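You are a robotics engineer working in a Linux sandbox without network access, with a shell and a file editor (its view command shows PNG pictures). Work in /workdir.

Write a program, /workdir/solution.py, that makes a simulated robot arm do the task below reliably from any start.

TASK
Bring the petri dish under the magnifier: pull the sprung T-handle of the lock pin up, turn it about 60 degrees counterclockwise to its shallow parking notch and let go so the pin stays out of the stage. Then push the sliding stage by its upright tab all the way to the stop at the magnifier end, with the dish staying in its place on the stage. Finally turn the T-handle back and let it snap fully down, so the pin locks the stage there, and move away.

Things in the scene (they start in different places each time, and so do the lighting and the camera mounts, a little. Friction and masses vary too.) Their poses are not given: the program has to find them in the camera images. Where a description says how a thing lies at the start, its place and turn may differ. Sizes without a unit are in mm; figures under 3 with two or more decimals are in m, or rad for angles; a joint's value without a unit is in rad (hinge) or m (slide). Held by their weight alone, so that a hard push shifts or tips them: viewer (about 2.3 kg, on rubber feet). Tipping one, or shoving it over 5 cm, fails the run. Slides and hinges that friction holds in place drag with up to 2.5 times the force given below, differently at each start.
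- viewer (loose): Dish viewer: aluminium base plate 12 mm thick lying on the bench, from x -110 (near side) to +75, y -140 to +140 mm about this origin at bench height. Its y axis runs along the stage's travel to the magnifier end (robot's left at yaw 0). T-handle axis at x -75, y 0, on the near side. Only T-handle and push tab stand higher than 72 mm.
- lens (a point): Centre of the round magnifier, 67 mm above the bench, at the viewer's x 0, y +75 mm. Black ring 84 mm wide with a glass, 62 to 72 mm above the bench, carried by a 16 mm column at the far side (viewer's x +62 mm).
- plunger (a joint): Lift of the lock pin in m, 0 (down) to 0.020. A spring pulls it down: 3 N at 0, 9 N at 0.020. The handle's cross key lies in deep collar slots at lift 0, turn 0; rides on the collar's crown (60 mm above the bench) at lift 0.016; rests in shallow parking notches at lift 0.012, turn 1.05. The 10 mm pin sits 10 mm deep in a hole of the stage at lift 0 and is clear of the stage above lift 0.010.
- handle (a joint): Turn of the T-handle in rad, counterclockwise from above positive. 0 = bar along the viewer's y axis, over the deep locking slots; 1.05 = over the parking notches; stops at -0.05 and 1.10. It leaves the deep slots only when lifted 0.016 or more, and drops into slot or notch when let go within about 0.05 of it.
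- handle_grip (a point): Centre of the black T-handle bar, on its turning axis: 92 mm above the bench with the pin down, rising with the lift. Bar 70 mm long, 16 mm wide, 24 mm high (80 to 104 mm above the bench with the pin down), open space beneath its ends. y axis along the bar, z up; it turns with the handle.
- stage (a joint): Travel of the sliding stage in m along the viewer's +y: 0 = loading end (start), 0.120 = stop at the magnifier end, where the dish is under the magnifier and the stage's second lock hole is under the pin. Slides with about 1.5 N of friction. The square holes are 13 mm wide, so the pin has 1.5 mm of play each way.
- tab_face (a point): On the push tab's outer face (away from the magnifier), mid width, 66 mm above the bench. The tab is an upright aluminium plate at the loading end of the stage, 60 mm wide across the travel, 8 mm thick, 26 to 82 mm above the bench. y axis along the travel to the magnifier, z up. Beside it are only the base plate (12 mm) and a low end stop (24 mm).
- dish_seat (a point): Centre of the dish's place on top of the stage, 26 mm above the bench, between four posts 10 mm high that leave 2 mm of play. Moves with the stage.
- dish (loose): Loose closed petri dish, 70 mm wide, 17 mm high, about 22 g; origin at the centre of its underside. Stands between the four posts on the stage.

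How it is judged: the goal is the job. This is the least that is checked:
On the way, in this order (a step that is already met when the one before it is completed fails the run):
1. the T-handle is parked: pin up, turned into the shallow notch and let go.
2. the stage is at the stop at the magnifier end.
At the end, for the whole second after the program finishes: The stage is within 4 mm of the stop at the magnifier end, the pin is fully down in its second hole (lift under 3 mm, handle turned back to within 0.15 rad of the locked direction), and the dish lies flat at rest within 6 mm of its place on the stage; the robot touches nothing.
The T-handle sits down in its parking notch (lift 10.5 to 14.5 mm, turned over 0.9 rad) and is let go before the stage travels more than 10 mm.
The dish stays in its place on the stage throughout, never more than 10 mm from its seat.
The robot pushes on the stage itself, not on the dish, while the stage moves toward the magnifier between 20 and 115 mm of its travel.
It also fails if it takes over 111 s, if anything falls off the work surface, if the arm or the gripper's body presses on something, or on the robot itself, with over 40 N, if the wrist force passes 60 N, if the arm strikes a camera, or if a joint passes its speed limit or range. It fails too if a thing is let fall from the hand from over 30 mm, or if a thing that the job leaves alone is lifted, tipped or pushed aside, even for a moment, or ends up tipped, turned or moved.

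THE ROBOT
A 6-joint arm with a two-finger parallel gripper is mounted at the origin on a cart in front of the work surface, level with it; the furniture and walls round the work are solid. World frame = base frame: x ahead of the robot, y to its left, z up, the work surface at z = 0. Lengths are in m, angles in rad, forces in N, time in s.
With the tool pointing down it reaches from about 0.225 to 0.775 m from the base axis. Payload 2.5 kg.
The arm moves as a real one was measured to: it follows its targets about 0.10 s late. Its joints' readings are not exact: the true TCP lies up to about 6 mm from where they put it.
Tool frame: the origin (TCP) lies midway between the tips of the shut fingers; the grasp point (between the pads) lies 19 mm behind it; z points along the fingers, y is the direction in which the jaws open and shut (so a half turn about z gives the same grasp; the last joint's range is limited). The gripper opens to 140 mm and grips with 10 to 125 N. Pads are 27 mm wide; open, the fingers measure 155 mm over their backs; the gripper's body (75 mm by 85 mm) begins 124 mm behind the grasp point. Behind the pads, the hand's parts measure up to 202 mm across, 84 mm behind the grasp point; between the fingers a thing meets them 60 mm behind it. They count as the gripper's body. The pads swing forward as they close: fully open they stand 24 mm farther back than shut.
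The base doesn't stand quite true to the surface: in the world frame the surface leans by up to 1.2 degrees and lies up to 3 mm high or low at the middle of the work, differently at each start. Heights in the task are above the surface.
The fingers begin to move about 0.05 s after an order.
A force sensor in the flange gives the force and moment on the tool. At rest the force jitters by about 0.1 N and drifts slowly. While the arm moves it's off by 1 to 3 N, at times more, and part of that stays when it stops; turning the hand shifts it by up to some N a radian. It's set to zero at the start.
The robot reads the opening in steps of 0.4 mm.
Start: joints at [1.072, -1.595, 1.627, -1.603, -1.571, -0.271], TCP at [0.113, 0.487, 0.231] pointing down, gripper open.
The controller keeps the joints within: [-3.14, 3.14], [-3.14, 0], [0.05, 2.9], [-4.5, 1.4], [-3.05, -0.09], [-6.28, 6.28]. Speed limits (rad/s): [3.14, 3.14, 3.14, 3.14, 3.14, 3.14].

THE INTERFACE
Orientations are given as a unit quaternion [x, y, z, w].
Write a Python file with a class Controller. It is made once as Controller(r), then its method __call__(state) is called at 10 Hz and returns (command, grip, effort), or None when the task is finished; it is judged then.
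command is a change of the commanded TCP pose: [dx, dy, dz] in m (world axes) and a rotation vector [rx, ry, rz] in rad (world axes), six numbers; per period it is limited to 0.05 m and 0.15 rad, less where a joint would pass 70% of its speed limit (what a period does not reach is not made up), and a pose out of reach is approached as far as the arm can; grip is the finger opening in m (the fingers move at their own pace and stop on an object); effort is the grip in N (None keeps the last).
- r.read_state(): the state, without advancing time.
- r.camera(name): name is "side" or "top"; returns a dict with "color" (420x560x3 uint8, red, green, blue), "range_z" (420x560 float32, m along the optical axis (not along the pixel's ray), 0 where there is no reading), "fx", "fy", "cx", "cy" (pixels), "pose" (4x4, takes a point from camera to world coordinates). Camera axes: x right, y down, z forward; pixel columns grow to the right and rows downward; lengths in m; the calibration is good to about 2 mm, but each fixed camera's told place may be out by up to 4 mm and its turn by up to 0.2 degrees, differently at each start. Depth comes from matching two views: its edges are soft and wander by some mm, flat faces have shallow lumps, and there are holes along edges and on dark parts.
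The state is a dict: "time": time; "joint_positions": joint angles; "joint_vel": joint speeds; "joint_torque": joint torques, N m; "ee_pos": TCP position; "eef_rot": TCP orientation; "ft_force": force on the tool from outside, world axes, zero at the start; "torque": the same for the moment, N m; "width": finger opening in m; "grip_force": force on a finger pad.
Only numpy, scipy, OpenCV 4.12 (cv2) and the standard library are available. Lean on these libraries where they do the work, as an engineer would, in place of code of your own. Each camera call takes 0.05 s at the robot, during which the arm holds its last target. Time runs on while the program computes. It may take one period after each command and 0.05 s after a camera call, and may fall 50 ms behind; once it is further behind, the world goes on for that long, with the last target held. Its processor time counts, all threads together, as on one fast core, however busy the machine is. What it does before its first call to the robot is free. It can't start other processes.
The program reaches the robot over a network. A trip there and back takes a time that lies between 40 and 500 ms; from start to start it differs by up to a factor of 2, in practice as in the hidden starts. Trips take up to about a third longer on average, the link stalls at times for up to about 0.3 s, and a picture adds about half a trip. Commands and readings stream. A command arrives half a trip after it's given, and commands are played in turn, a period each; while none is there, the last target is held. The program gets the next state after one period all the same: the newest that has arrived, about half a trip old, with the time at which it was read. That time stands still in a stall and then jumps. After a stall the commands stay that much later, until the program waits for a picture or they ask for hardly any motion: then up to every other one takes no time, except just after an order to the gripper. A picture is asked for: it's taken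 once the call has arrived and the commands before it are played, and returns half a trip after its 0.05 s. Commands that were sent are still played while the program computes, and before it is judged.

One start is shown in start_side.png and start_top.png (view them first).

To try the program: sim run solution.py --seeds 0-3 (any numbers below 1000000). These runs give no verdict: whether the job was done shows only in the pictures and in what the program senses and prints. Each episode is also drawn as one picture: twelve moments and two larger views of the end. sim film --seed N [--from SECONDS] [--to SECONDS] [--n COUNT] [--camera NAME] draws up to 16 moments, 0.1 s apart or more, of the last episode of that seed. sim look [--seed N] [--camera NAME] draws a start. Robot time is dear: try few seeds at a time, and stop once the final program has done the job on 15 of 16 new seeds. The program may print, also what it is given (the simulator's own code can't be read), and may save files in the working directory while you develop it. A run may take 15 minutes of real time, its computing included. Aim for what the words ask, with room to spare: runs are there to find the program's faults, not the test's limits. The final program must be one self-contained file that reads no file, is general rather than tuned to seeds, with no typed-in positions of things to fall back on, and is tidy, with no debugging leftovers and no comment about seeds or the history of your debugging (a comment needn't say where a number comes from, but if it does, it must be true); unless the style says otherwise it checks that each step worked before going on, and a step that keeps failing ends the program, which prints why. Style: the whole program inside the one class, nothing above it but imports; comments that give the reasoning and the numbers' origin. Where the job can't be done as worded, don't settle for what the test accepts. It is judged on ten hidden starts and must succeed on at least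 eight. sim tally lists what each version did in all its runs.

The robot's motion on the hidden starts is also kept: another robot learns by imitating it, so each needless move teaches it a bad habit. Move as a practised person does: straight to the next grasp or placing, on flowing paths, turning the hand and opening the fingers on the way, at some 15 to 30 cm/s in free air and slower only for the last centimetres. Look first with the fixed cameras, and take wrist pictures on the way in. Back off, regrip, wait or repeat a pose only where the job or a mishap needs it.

View /workdir/start_side.png

View /workdir/start_top.png

```bash
cd /workdir; ls -la; sim --help; sim run --help; sim look --help; sim film --help; nproc; python3 -c "import matplotlib; print(matplotlib.__version__)"
```

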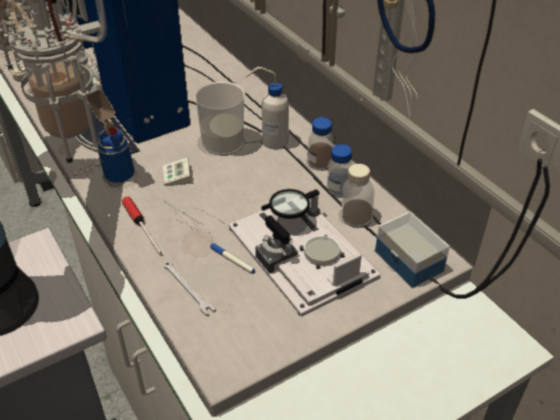

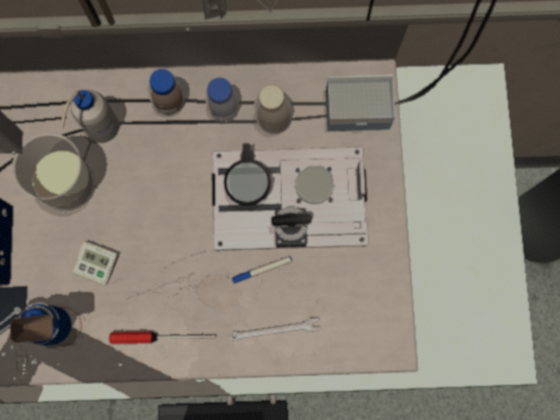

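```text
total 584
drwxr-xr-x  3 agent agent   4096 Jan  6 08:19 .
drwxr-xr-x 23 root  root    4096 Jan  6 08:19 ..
drwxr-xr-x  2 agent agent   4096 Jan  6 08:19 pics
-rw-r--r--  1 agent agent 302867 Jan  1  1970 start_side.png
-rw-r--r--  1 agent agent 282421 Jan  1  1970 start_top.png
usage: sim [-h] {run,look,film,tally} ...

positional arguments:
  {run,look,film,tally}

options:
  -h, --help            show this help message and exit
usage: sim run [-h] [--seeds SEEDS] [--film] program

positional arguments:
  program

options:
  -h, --help     show this help message and exit
  --seeds SEEDS
  --film
usage: sim look [-h] [--seed SEED] [--camera CAMERA]

options:
  -h, --help       show this help message and exit
  --seed SEED
  --camera CAMERA
usage: sim film [-h] [--seed SEED] [--from START] [--to STOP] [--n N]
                [--camera CAMERA]

options:
  -h, --help       show this help message and exit
  --seed SEED
  --from START
  --to STOP
  --n N
  --camera CAMERA
4
Traceback (most recent call last):
  File "<string>", line 1, in <module>
    import matplotlib; print(matplotlib.__version__)
    ^^^^^^^^^^^^^^^^^
ModuleNotFoundError: No module named 'matplotlib'
```

```bash
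cd /workdir; mkdir -p data; cat > probe.py <<'E'
import numpy as np, pickle, os, time
class Controller:
    def __init__(s, r):
        s.r=r
    def __call__(s, st):
        d={'st':st}
        for n in ('top','side','top','side'):
            d.setdefault(n,[]).append(s.r.camera(n))
        print(st, s.r.read_state()['time'])
        i=len(os.listdir('/workdir/data'))
        pickle.dump(d,open('/workdir/data/p_%d_%d.pkl'%(i,os.getpid()),'wb'))
        return None
E
time sim run probe.py --seeds 0-5; ls data pics
```

```text
seed 0: ran (3.24 s)
  peaks (forces smoothed over 0.04 s; joint_speed as a share of its limit): {'wrist_N': 0.02, 'joint_speed': 0.0}
  printed:
    {'time': 0.0, 'joint_positions': array([ 1.071696, -1.5945  ,  1.627212, -1.6035  , -1.5708  , -0.27132 ]), 'joint_vel': array([ 0.00135545, -0.00060641, -0.00244414, -0.00090007, -0.00196713,
           -0.00025823]), 'joint_torque': array([ 4.31631261e-02, -2.28467317e+01, -2.37023068e+01, -2.67166351e+00,
           -2.51496236e-02,  1.29779644e-02]), 'ee_pos': array([0.11291301, 0.48708827, 0.23119296]), 'eef_rot': array([ 7.82884328e-01,  6.22167284e-01, -3.11891339e-06,  3.31351272e-06]), 'ft_force': array([0., 0., 0.]), 'torque': array([-6.57360591e-05, -9.24927352e-04,  5.59498174e-04]), 'grip_force': 0.0, 'width': 0.13986} 1.7833
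seed 1: ran (2.67 s)
  peaks (forces smoothed over 0.04 s; joint_speed as a share of its limit): {'wrist_N': 0.02, 'joint_speed': 0.0}
  printed:
    {'time': 0.0, 'joint_positions': array([ 1.071696, -1.5945  ,  1.6272  , -1.603512, -1.5708  , -0.271296]), 'joint_vel': array([-0.00053757,  0.00042748, -0.00267897,  0.00030328,  0.00258701,
            0.00252696]), 'joint_torque': array([-4.40189131e-01, -2.20883939e+01, -2.37278508e+01, -2.70134790e+00,
           -5.30509229e-03,  3.02135021e-02]), 'ee_pos': array([0.11291703, 0.48709565, 0.23120006]), 'eef_rot': array([ 7.82891794e-01,  6.22157889e-01,  7.93292348e-06, -1.36168042e-06]), 'ft_force': array([0., 0., 0.]), 'torque': array([0.01072043, 0.00714654, 0.00403958]), 'grip_force': 0.0, 'width': 0.13986} 1.275
seed 2: ran (2.52 s)
  peaks (forces smoothed over 0.04 s; joint_speed as a share of its limit): {'wrist_N': 0.03, 'joint_speed': 0.0}
  printed:
    {'time': 0.0, 'joint_positions': array([ 1.07172 , -1.5945  ,  1.627212, -1.6035  , -1.570812, -0.271284]), 'joint_vel': array([-0.00095677, -0.00093409,  0.00183811,  0.00099978,  0.00186783,
           -0.00179815]), 'joint_torque': array([ 1.62708486e-01, -2.31029273e+01, -2.36911092e+01, -2.66373238e+00,
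           -1.79906332e-02, -2.33566335e-02]), 'ee_pos': array([0.11290494, 0.48708901, 0.23119296]), 'eef_rot': array([ 7.82888061e-01,  6.22162586e-01, -7.81099233e-07,  8.83946276e-06]), 'ft_force': array([0., 0., 0.]), 'torque': array([-0.00016457,  0.00155744,  0.00117446]), 'grip_force': 0.0, 'width': 0.13986} 1.1167
seed 3: ran (2.85 s)
  peaks (forces smoothed over 0.04 s; joint_speed as a share of its limit): {'wrist_N': 0.03, 'joint_speed': 0.0}
  printed:
    {'time': 0.0, 'joint_positions': array([ 1.071708, -1.5945  ,  1.6272  , -1.6035  , -1.570788, -0.271296]), 'joint_vel': array([-0.00116539,  0.00166519,  0.00017674,  0.00166418, -0.00024033,
           -0.00187741]), 'joint_torque': array([ 5.58694633e-01, -2.31779483e+01, -2.36941197e+01, -2.62566452e+00,
            3.19374718e-02, -4.64653723e-03]), 'ee_pos': array([0.11290559, 0.48709536, 0.23119886]), 'eef_rot': array([ 7.82888061e-01,  6.22162586e-01,  6.93823482e-08, -4.54996410e-06]), 'ft_force': array([0., 0., 0.]), 'torque': array([-0.0084396 ,  0.00132187,  0.00643372]), 'grip_force': 0.0, 'width': 0.13986} 1.4417
seed 4: ran (2.74 s)
  peaks (forces smoothed over 0.04 s; joint_speed as a share of its limit): {'wrist_N': 0.02, 'joint_speed': 0.0}
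  printed:
    {'time': 0.0, 'joint_positions': array([ 1.071708, -1.5945  ,  1.6272  , -1.603488, -1.5708  , -0.271296]), 'joint_vel': array([-0.00031094,  0.00067672, -0.00060997, -0.00136682, -0.00120516,
            0.00054162]), 'joint_torque': array([-3.28476668e-01, -2.21512307e+01, -2.37531089e+01, -2.69356473e+00,
           -5.67959582e-02, -1.77432678e-02]), 'ee_pos': array([0.11290724, 0.48708976, 0.23119766]), 'eef_rot': array([ 7.82888061e-01,  6.22162586e-01, -3.11885374e-06,  3.31356886e-06]), 'ft_force': array([0., 0., 0.]), 'torque': array([ 0.00149712, -0.00280011,  0.01310315]), 'grip_force': 0.0, 'width': 0.13986} 1.275
seed 5: ran (3.02 s)
  peaks (forces smoothed over 0.04 s; joint_speed as a share of its limit): {'wrist_N': 0.04, 'joint_speed': 0.0}
  printed:
    {'time': 0.0, 'joint_positions': array([ 1.071708, -1.5945  ,  1.6272  , -1.603512, -1.570788, -0.27132 ]), 'joint_vel': array([ 0.00084311,  0.00299556, -0.0006512 , -0.00321836,  0.0013182 ,
           -0.00038732]), 'joint_torque': array([ 6.60656690e-02, -2.32299263e+01, -2.37275639e+01, -2.63409985e+00,
           -6.51330325e-02,  1.51021611e-02]), 'ee_pos': array([0.11290757, 0.48709898, 0.23120006]), 'eef_rot': array([ 7.82880595e-01,  6.22171981e-01,  5.59534952e-06, -6.88754539e-06]), 'ft_force': array([0., 0., 0.]), 'torque': array([-0.01261035, -0.0044352 , -0.00107584]), 'grip_force': 0.0, 'width': 0.13986} 1.5917
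6 run
data:
p_0_866.pkl
p_1_867.pkl
p_2_868.pkl
p_3_864.pkl
p_4_901.pkl
p_5_904.pkl

pics:

real	0m17.942s
user	0m0.023s
sys	0m0.014s
```

```bash
cd /workdir; cat > v.py <<'E'
import pickle,glob,numpy as np,cv2
np.set_printoptions(precision=4,suppress=True)
rows=[]
for f in sorted(glob.glob('data/p_*')):
    d=pickle.load(open(f,'rb'))
    row=[]
    for n in('top','side'):
        c=d[n][0]
        print(n,c['fx'],c['fy'],c['cx'],c['cy'],c['pose'][:3].ravel(), np.abs(c['range_z']-d[n][1]['range_z']).mean())
        z=c['range_z'];v,u=np.indices(z.shape)
        P=np.stack([(u-c['cx'])/c['fx']*z,(v-c['cy'])/c['fy']*z,z],-1)@c['pose'][:3,:3].T+c['pose'][:3,3]
        h=cv2.applyColorMap(np.clip((P[...,2]+.02)/.14*255,0,255).astype('u1'),cv2.COLORMAP_TURBO);h[z==0]=0
        row+=[c['color'][...,::-1],h]
    rows.append(np.hstack(row))
cv2.imwrite('a.png',np.vstack(rows[:3]));cv2.imwrite('b.png',np.vstack(rows[3:]))
E
python3 v.py
```

View /workdir/a.png

View /workdir/b.png

```text
top 768.2001113986663 768.2001113986663 273.2431457514628 204.2330010320587 [-0.019  -0.9861  0.1652  0.2998 -0.9998  0.0177 -0.0091 -0.1489  0.0061
 -0.1654 -0.9862  1.3699] 0.05050231
side 675.7891167313121 675.7891167313121 287.40582305176844 214.60612649340746 [ 0.8384 -0.395   0.3756  0.033  -0.5447 -0.5808  0.6049 -0.9767 -0.0208
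 -0.7117 -0.7021  0.9965] 0.05400487
top 768.2001113986663 768.2001113986663 273.2431457514628 204.2330010320587 [-0.0285 -0.9787  0.2032  0.2567 -0.9993  0.0324  0.0158 -0.1763 -0.022
 -0.2027 -0.979   1.3909] 0.044743087
side 675.7891167313121 675.7891167313121 287.40582305176844 214.60612649340746 [ 0.8413 -0.3667  0.3973  0.0176 -0.5403 -0.5436  0.6423 -0.9976 -0.0195
 -0.755  -0.6554  0.968 ] 0.061218694
top 768.2001113986663 768.2001113986663 273.2431457514628 204.2330010320587 [-0.0122 -0.9781  0.208   0.2496 -0.9999  0.0145  0.0094 -0.1655 -0.0122
 -0.2078 -0.9781  1.3801] 0.05878953
side 675.7891167313121 675.7891167313121 287.40582305176844 214.60612649340746 [ 0.8498 -0.3251  0.415  -0.0206 -0.5259 -0.5769  0.625  -0.993   0.0362
 -0.7493 -0.6612  0.9603] 0.062018048
top 768.2001113986663 768.2001113986663 273.2431457514628 204.2330010320587 [-0.0031 -0.9787  0.2054  0.2753 -0.9999  0.005   0.0091 -0.1542 -0.0099
 -0.2054 -0.9786  1.3717] 0.04548787
side 675.7891167313121 675.7891167313121 287.40582305176844 214.60612649340746 [ 0.8297 -0.3857  0.4035 -0.0006 -0.5577 -0.542   0.6286 -0.9937 -0.0238
 -0.7466 -0.6649  0.9579] 0.056239814
top 768.2001113986663 768.2001113986663 273.2431457514628 204.2330010320587 [-0.0717 -0.978   0.1958  0.2949 -0.9974  0.0705 -0.0128 -0.1471 -0.0013
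 -0.1963 -0.9806  1.3693] 0.04472923
side 675.7891167313121 675.7891167313121 287.40582305176844 214.60612649340746 [ 0.8389 -0.368   0.401   0.0173 -0.5442 -0.5781  0.608  -0.9723  0.008
 -0.7283 -0.6852  0.9998] 0.052932527
top 768.2001113986663 768.2001113986663 273.2431457514628 204.2330010320587 [-0.0355 -0.9767  0.2118  0.2532 -0.9992  0.039   0.0127 -0.1753 -0.0206
 -0.2112 -0.9772  1.392 ] 0.06497506
side 675.7891167313121 675.7891167313121 287.40582305176844 214.60612649340746 [ 0.8543 -0.3594  0.3755  0.029  -0.5192 -0.5548  0.6501 -1.0044 -0.0253
 -0.7503 -0.6606  0.9569] 0.065895714
```

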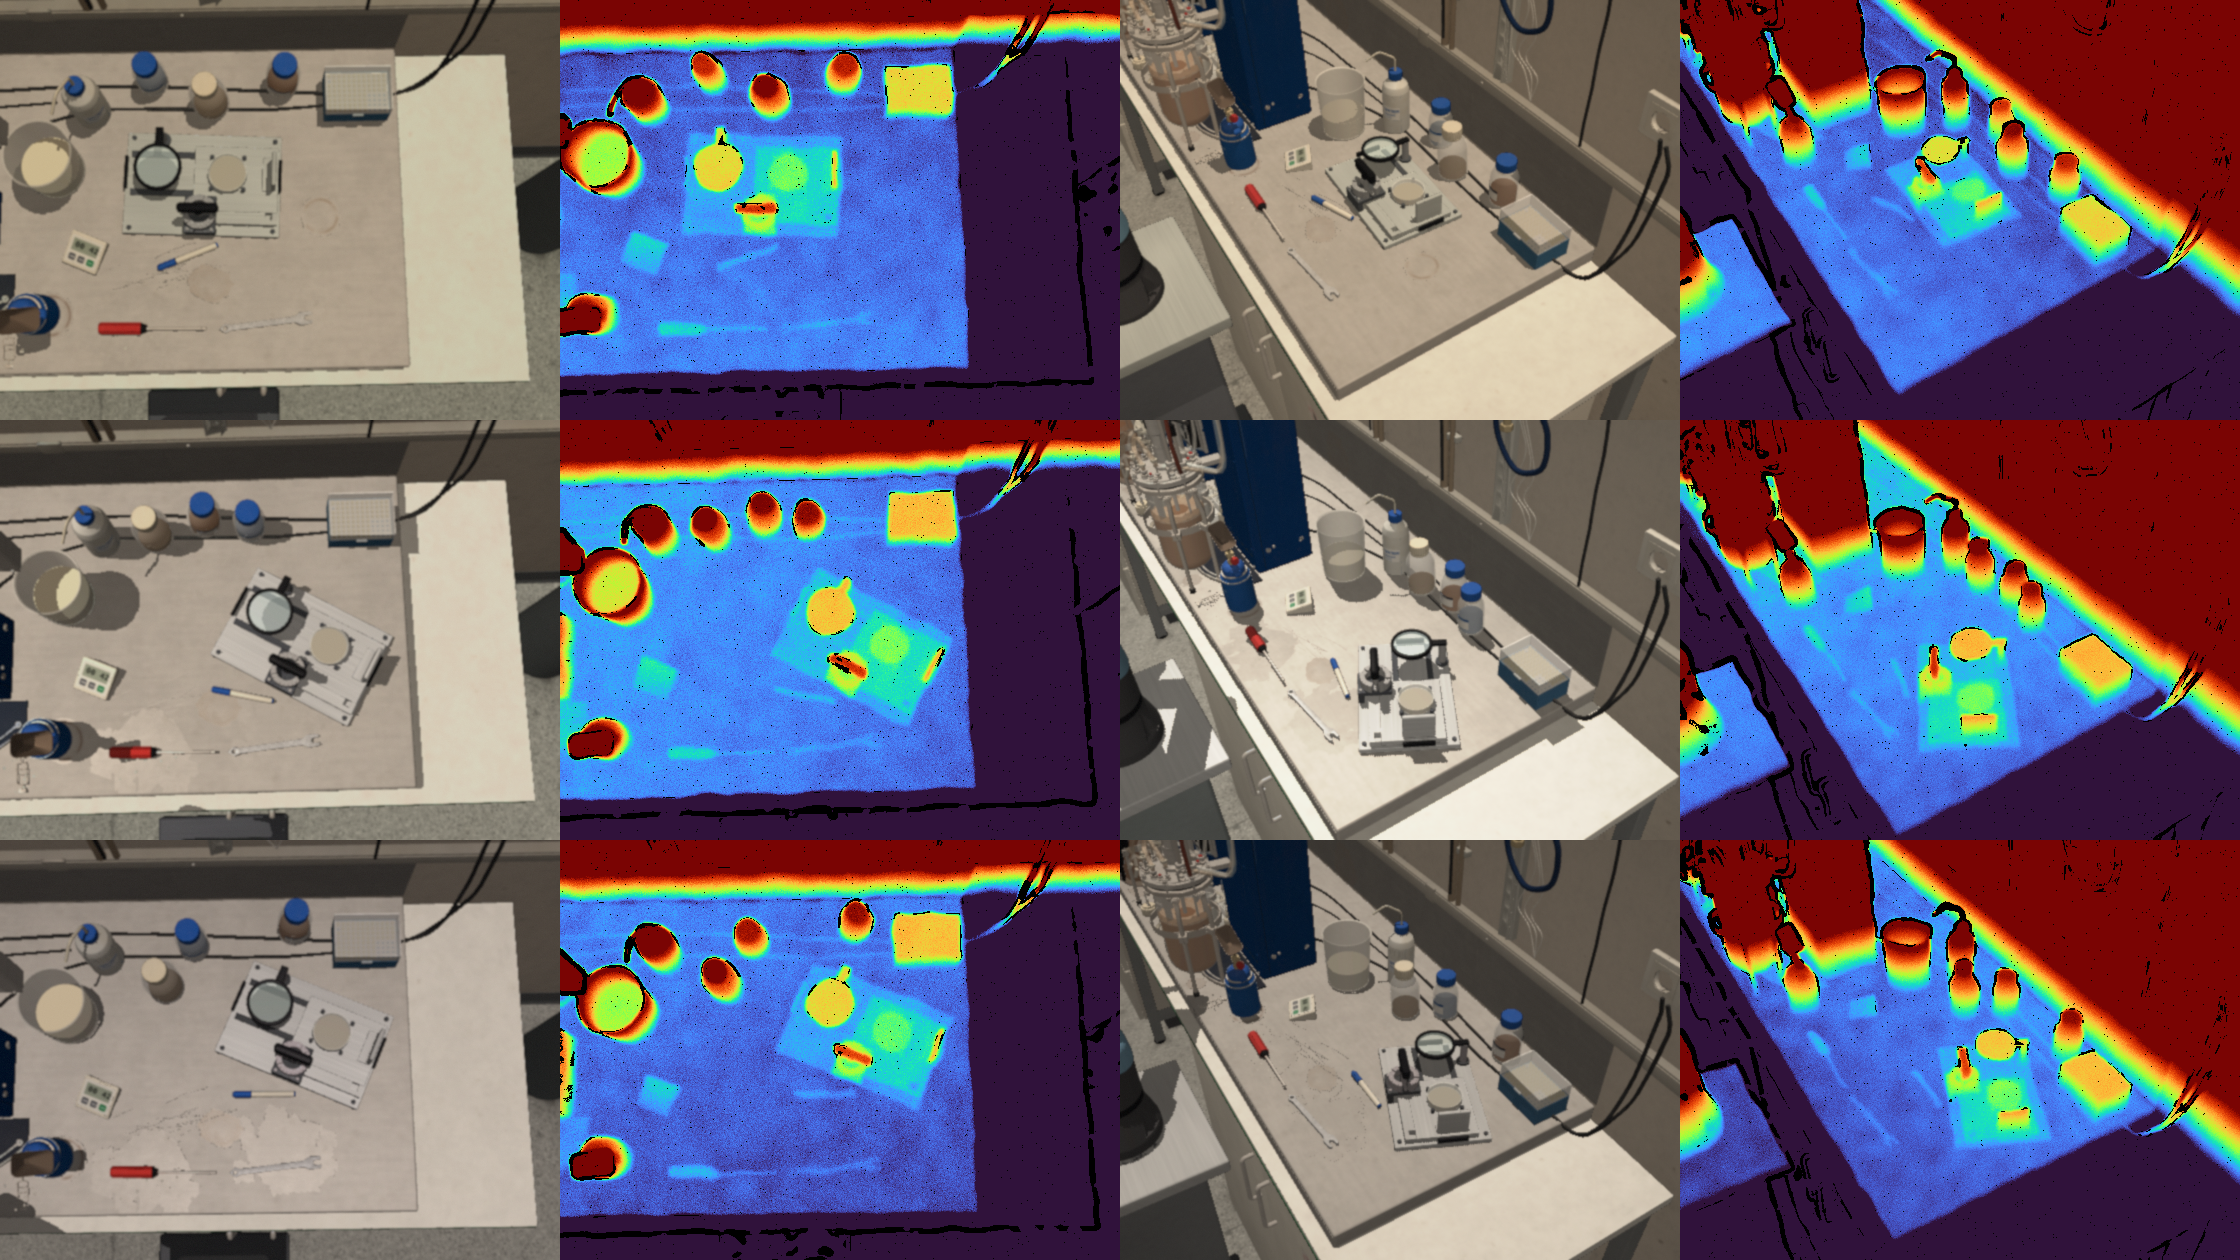

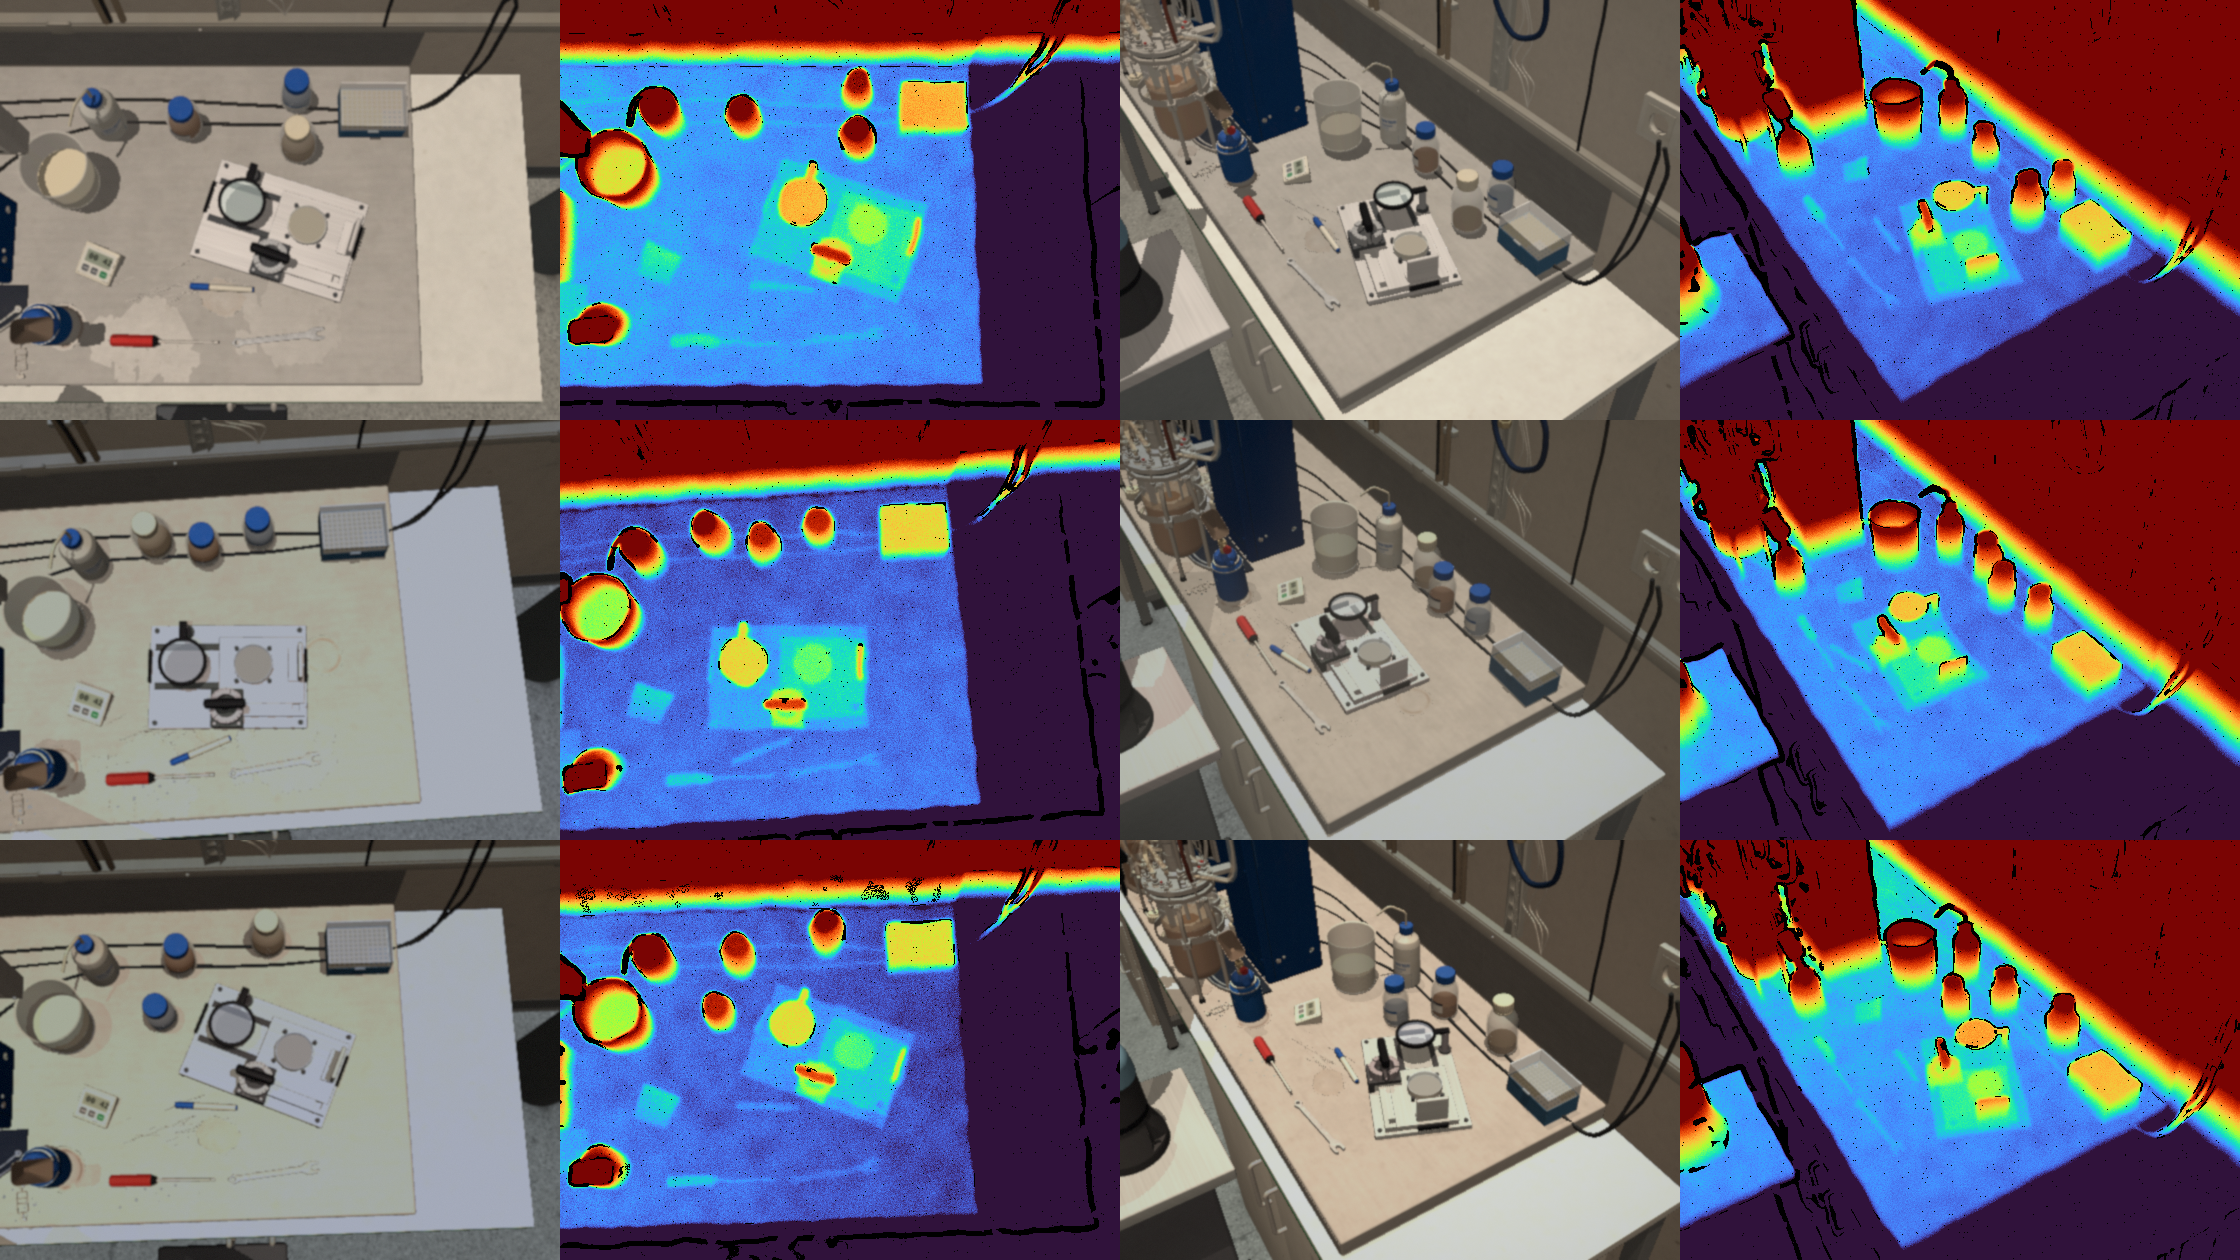

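```bash
cd /workdir; cat > v2.py <<'E'
import pickle,glob,numpy as np,cv2,time
from scipy import ndimage as ni, optimize as op
np.set_printoptions(precision=4,suppress=True,linewidth=200)
def cloud(c):
    z=c['range_z'];v,u=np.indices(z.shape)
    P=np.stack([(u-c['cx'])/c['fx']*z,(v-c['cy'])/c['fy']*z,z],-1)@c['pose'][:3,:3].T+c['pose'][:3,3]
    return P[z>0],c['color'][z>0]
def plane(P):
    Q=P[(np.abs(P[:,2])<.03)&(P[:,0]>.28)&(P[:,0]<.8)&(np.abs(P[:,1]+.05)<.35)][::5]
    A=np.c_[Q[:,:2],np.ones(len(Q))];w=np.array([0,0,np.median(Q[:,2])])
    for t in(.012,.008,.005,.004,.004):
        m=np.abs(A@w-Q[:,2])<t;w=np.linalg.lstsq(A[m],Q[m,2],rcond=None)[0]
    return w,np.std((A@w-Q[:,2])[m])
def model(x,y):
    h=np.zeros_like(x)
    h[(x>-.11)&(x<.075)&(abs(y)<.14)]=.012
    h[np.hypot(x,y+.045)<.035]=.043
    h[np.hypot(x,y-.075)<.042]=.072
    h[(abs(x+.075)<.008)&(abs(y)<.035)]=.104
    return h
res=.003
def find(P,w):
    h=P[:,2]-P[:,:2]@w[:2]-w[2]
    o=np.array([.15,-.6]);n=(250,350)
    ij=np.floor((P[:,:2]-o)/res).astype(int);m=(ij>=0).all(1)&(ij<n).all(1)
    H=np.zeros(n,'f4');np.maximum.at(H,tuple(ij[m].T),h[m].astype('f4'));H=np.clip(H,0,.12)
    g=(np.arange(-60,61))*res;X,Y=np.meshgrid(g,g,indexing='ij');best=(9e9,)
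    for a in np.radians(np.arange(-60,60,2)):
        x=X*np.cos(a)+Y*np.sin(a);y=-X*np.sin(a)+Y*np.cos(a)
        T=model(x,y).astype('f4');M=((x>-.12)&(x<.085)&(abs(y)<.15)).astype('f4')
        S=cv2.matchTemplate(H,T,cv2.TM_SQDIFF,mask=M)/M.sum()
        i=np.unravel_index(S.argmin(),S.shape)
        if S[i]<best[0]:best=(S[i],o+(np.array(i)+60.5)*res,a)
    return best
if __name__=='__main__':
  acc={'top':[],'side':[]};ims=[]
  for f in sorted(glob.glob('data/p_*')):
    d=pickle.load(open(f,'rb'))
    P,C=cloud(d['top'][0]);w,s=plane(P);b=find(P,w);print(b,np.degrees(b[2]))
    for n in acc:
      for c in d[n]:
        P,C=cloud(c);w,s=plane(P);print('  ',n,w,w@[*b[1],1],s)
        a=b[2];R=np.array([[np.cos(a),-np.sin(a)],[np.sin(a),np.cos(a)]])
        acc[n].append(np.c_[(P[:,:2]-b[1])@R,P[:,2]-P[:,:2]@w[:2]-w[2],C])
    for n,cr in(('top',60),('side',60)):
        c=d[n][0];p=np.linalg.inv(c['pose'])@[*b[1],.04,1];u=int(p[0]/p[2]*c['fx']+c['cx']);v=int(p[1]/p[2]*c['fy']+c['cy'])
        ims.append(cv2.resize(c['color'][v-70:v+70,u-90:u+90,::-1],None,fx=4,fy=4,interpolation=cv2.INTER_CUBIC))
  cv2.imwrite('a.png',np.vstack([np.hstack(ims[0:6:2]),np.hstack(ims[1:6:2])]))
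  out=[]
  for n in acc:
    Q=np.vstack(acc[n]);Q=Q[(abs(Q[:,0])<.13)&(abs(Q[:,1])<.16)];Q=Q[np.argsort(Q[:,2])]
    im=np.zeros((780,960,3),'u1');col=cv2.applyColorMap(np.clip(Q[:,2]/.11*255,0,255).astype('u1')[:,None],cv2.COLORMAP_TURBO)[:,0]
    for di in(0,1):
      for dj in(0,1): im[((.13-Q[:,0])*3000).astype(int)-di,((.16-Q[:,1])*3000).astype(int)-dj]=col
    s=np.zeros((400,960,3),'u1');m=(Q[:,2]>-.005)&(Q[:,2]<.12);s[((.125-Q[m,2])*3000).astype(int),((.16-Q[m,1])*3000).astype(int)]=255
    out.append(np.vstack([im,s]))
  cv2.imwrite('b.png',np.hstack(out))
E
python3 v2.py
```

View /workdir/a.png

View /workdir/b.png

```text
(np.float32(0.00028657468), array([ 0.5835, -0.0345]), np.float64(-0.06981317007977318)) -4.0
   top [-0.0168  0.0018  0.0072] -0.002630854496733632 0.0020887219038261936
   top [-0.017   0.0023  0.0073] -0.0027263594839337015 0.0020795192902678607
   side [-0.0172 -0.0011  0.0058] -0.004156341575027506 0.002006915943151989
   side [-0.0173 -0.0014  0.0055] -0.004565163982644618 0.001981289020380378
(np.float32(0.0002941327), array([ 0.5205, -0.2145]), np.float64(-0.5235987755982988)) -29.999999999999996
   top [0.0058 0.0142 0.0012] 0.0011868896909402022 0.002077823348963565
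   top [0.0062 0.0151 0.0011] 0.0010572637872603644 0.002110763092540548
   side [0.0066 0.0173 0.0021] 0.0018064107001232559 0.002012882827477088
   side [0.007  0.018  0.0019] 0.0016712875203333 0.0019929451735902336
(np.float32(0.00029025204), array([ 0.5745, -0.2175]), np.float64(-0.4188790204786391)) -24.000000000000004
   top [ 0.0189  0.004  -0.0126] -0.0026384933969581803 0.0021013062103800214
   top [ 0.019   0.004  -0.0127] -0.0026586119758868817 0.0020890706976539487
   side [ 0.0232  0.004  -0.0126] -0.00017102845565922578 0.00197430296469095
   side [ 0.0224  0.0031 -0.0125] -0.00028005363296689303 0.0019866164845174623
(np.float32(0.00030444106), array([ 0.5325, -0.1605]), np.float64(-0.3141592653589793)) -18.0
   top [-0.0005  0.0111  0.0078] 0.005775183114318256 0.002096423722981695
   top [0.     0.0115 0.0074] 0.005536174160622387 0.00209539090925012
   side [-0.0036  0.0139  0.0022] -0.0019181223169628609 0.001977535255890397
   side [-0.0037  0.0137  0.0023] -0.0018871632629528438 0.0019673733628103075
(np.float32(0.00026684653), array([ 0.4965, -0.0795]), np.float64(-0.10471975511965978)) -6.000000000000001
   top [-0.0153 -0.0022  0.005 ] -0.002445220152346453 0.002083312893338612
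   top [-0.014  -0.0029  0.0042] -0.00246610990354673 0.002079410943713817
   side [-0.0132 -0.0002  0.0099] 0.003385503666777384 0.001995265899557716
   side [-0.0122 -0.0013  0.0092] 0.003232143227898444 0.0020364066770965825
(np.float32(0.00029418507), array([ 0.5535, -0.1545]), np.float64(-0.4188790204786391)) -24.000000000000004
   top [-0.0007  0.0169 -0.0032] -0.0061598078496465525 0.0020973719728967347
   top [-0.0002  0.0165 -0.0035] -0.006084572000501542 0.0020912453160458013
   side [0.0012 0.0213 0.009 ] 0.0064016611643643185 0.0019972170260881507
   side [0.0015 0.0212 0.009 ] 0.006556666599158032 0.001962591503967605
```

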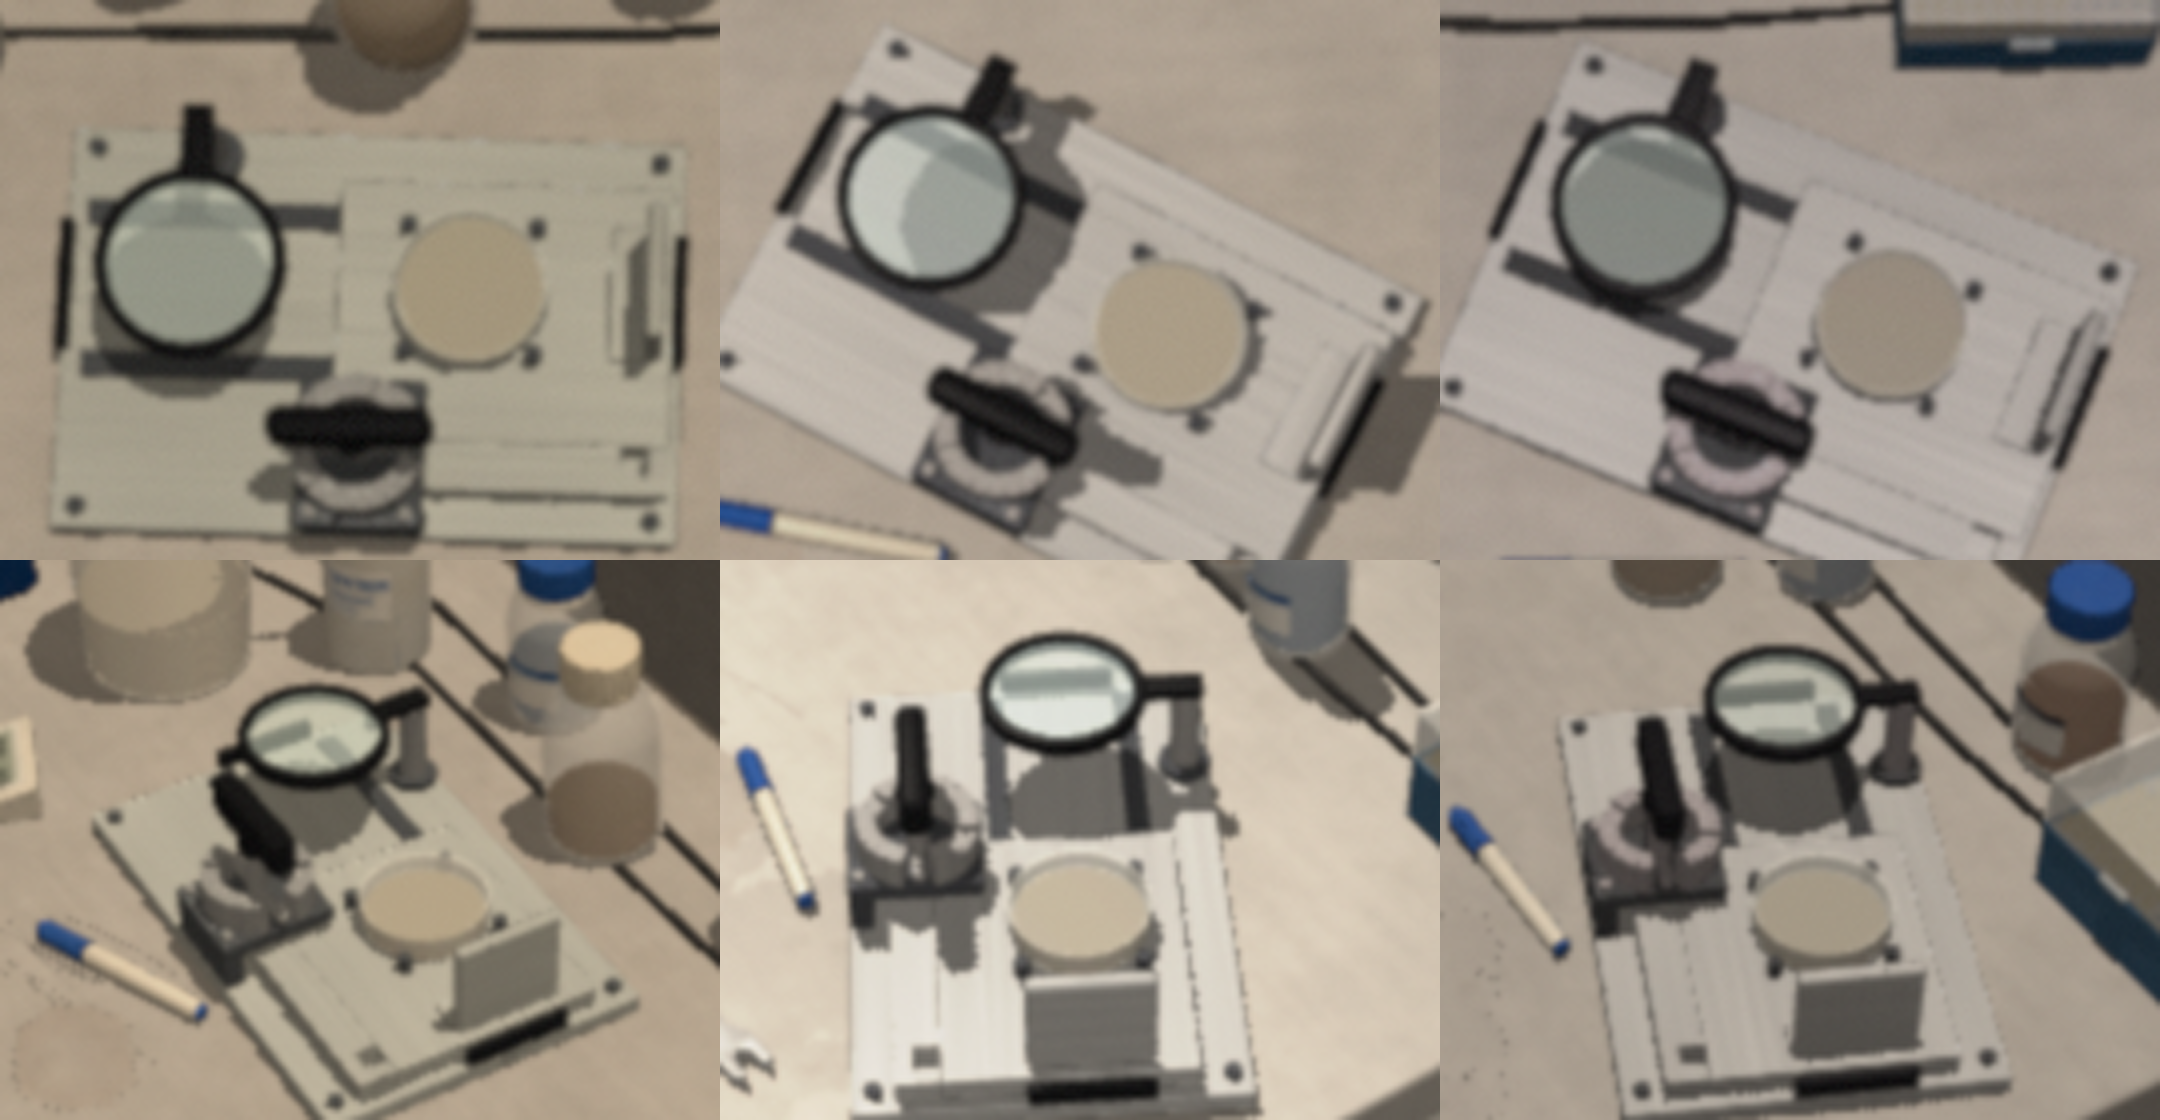

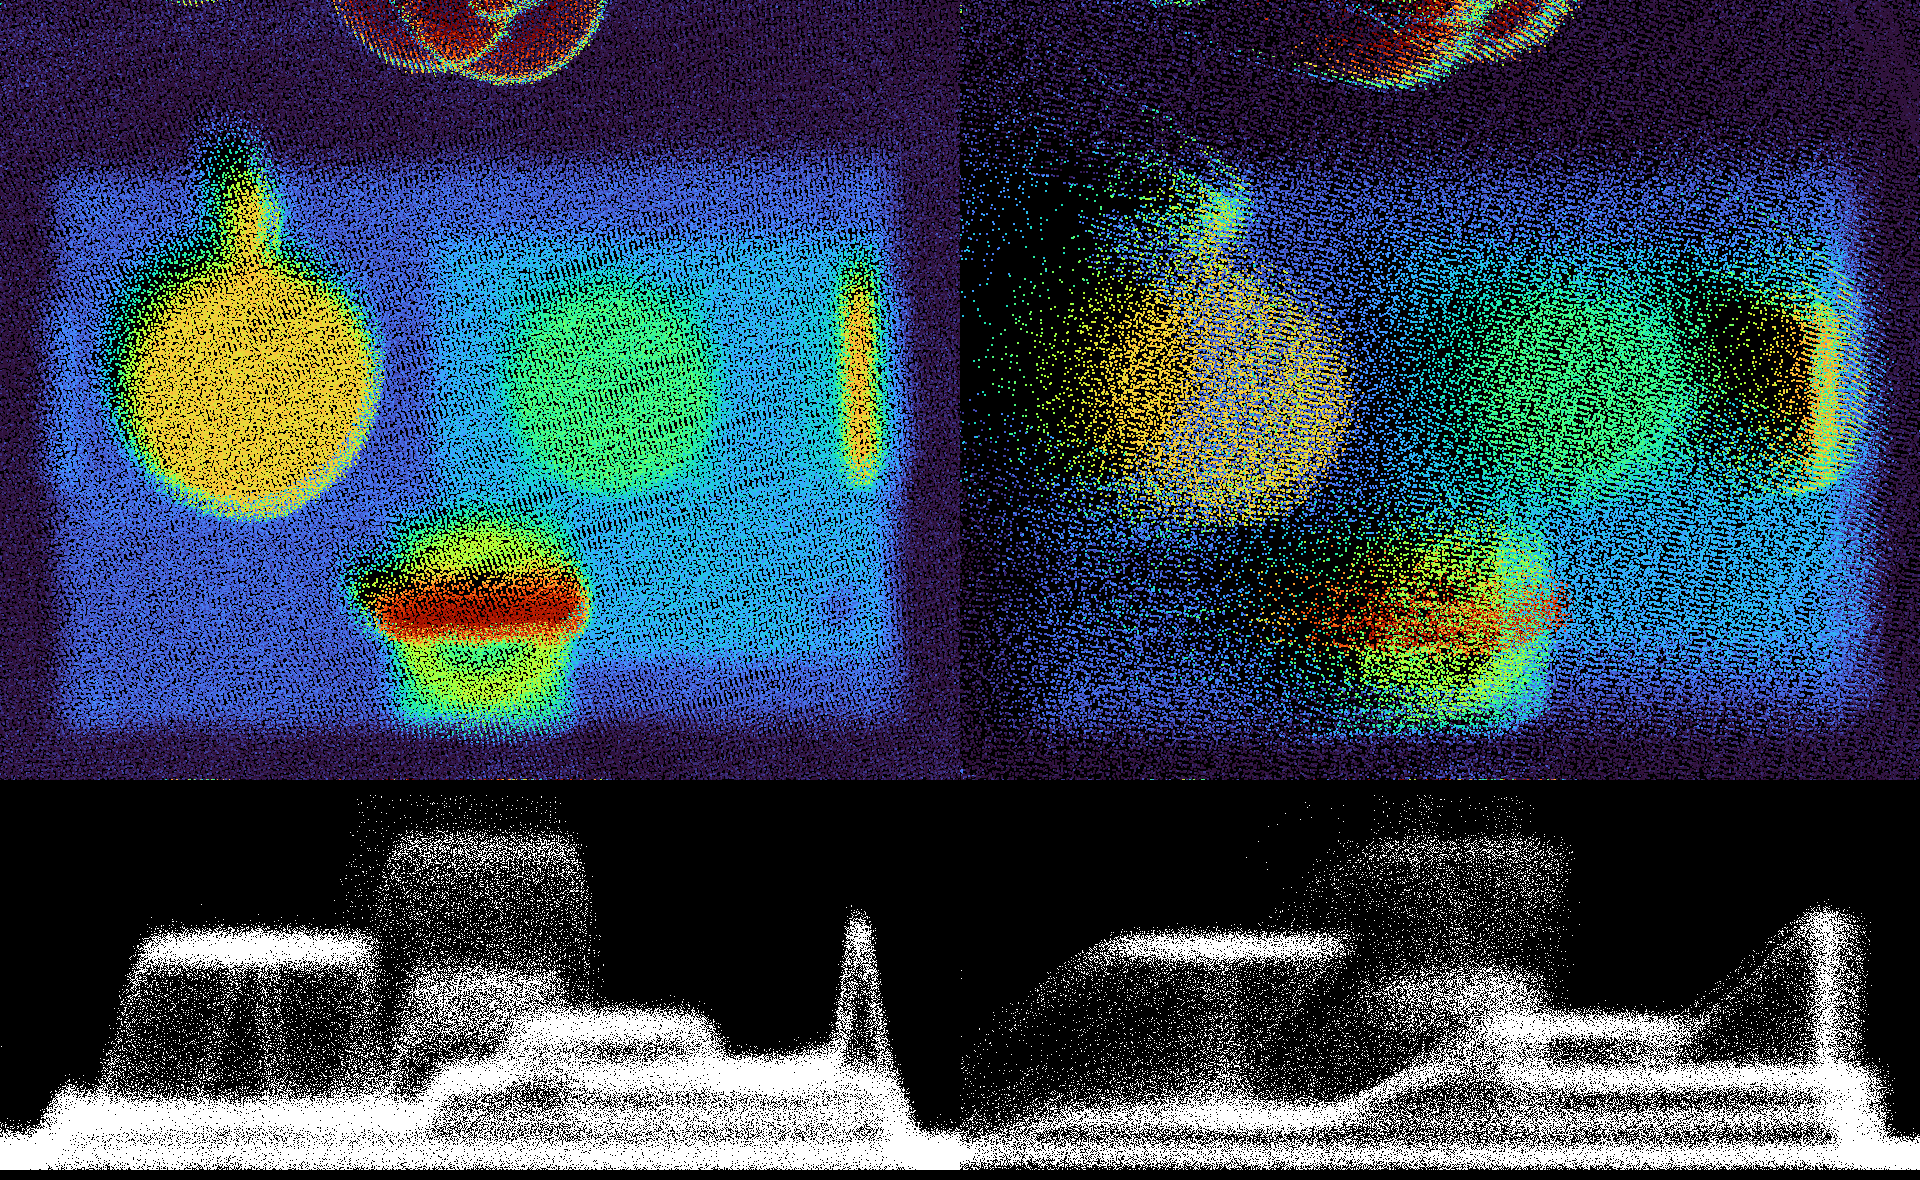

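```bash
cd /workdir; cat > v3.py <<'E'
from v2 import *
ims=[]
for f in sorted(glob.glob('data/p_*'))[:4]:
    d=pickle.load(open(f,'rb'))
    Q=np.vstack([cloud(c)[0] for n in('top','side') for c in d[n]])
    Q=Q[(Q[:,0]>-.1)&(Q[:,0]<.9)&(Q[:,1]>-.5)&(Q[:,1]<.8)&(Q[:,2]>-.05)];Q=Q[np.argsort(Q[:,2])]
    im=np.zeros((501,651,3),'u1');col=cv2.applyColorMap(np.clip(Q[:,2]/.4*255,0,255).astype('u1')[:,None],cv2.COLORMAP_TURBO)[:,0]
    px=lambda x,y:(int((.8-y)*500),int((.9-x)*500))
    im[((.9-Q[:,0])*500).astype(int),((.8-Q[:,1])*500).astype(int)]=col
    cv2.circle(im,px(.113,.487),50,(255,255,255));cv2.circle(im,px(0,0),112,(255,255,255));cv2.line(im,px(.113,.487),px(.5,-.05),(255,255,255))
    for x in np.arange(0,.9,.1):
        for y in np.arange(-.4,.8,.1):cv2.circle(im,px(x,y),1,(255,255,255))
    m=(Q[:,0]<.42)&(Q[:,0]>.22)&(Q[:,1]>.15)&(Q[:,1]<.36);print(np.sort(Q[m,2])[-20])
    ims.append(im)
cv2.imwrite('a.png',cv2.resize(np.vstack([np.hstack(ims[:2]),np.hstack(ims[2:])]),None,fx=1.4,fy=1.4))
E
python3 v3.py; sim look --seed 7; ls pics
```

View /workdir/a.png

```text
0.36136668958991947
0.4225025207751114
0.3662892342016487
0.3943531432041669
picture: /workdir/pics/look_1.png
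look_1.png
```

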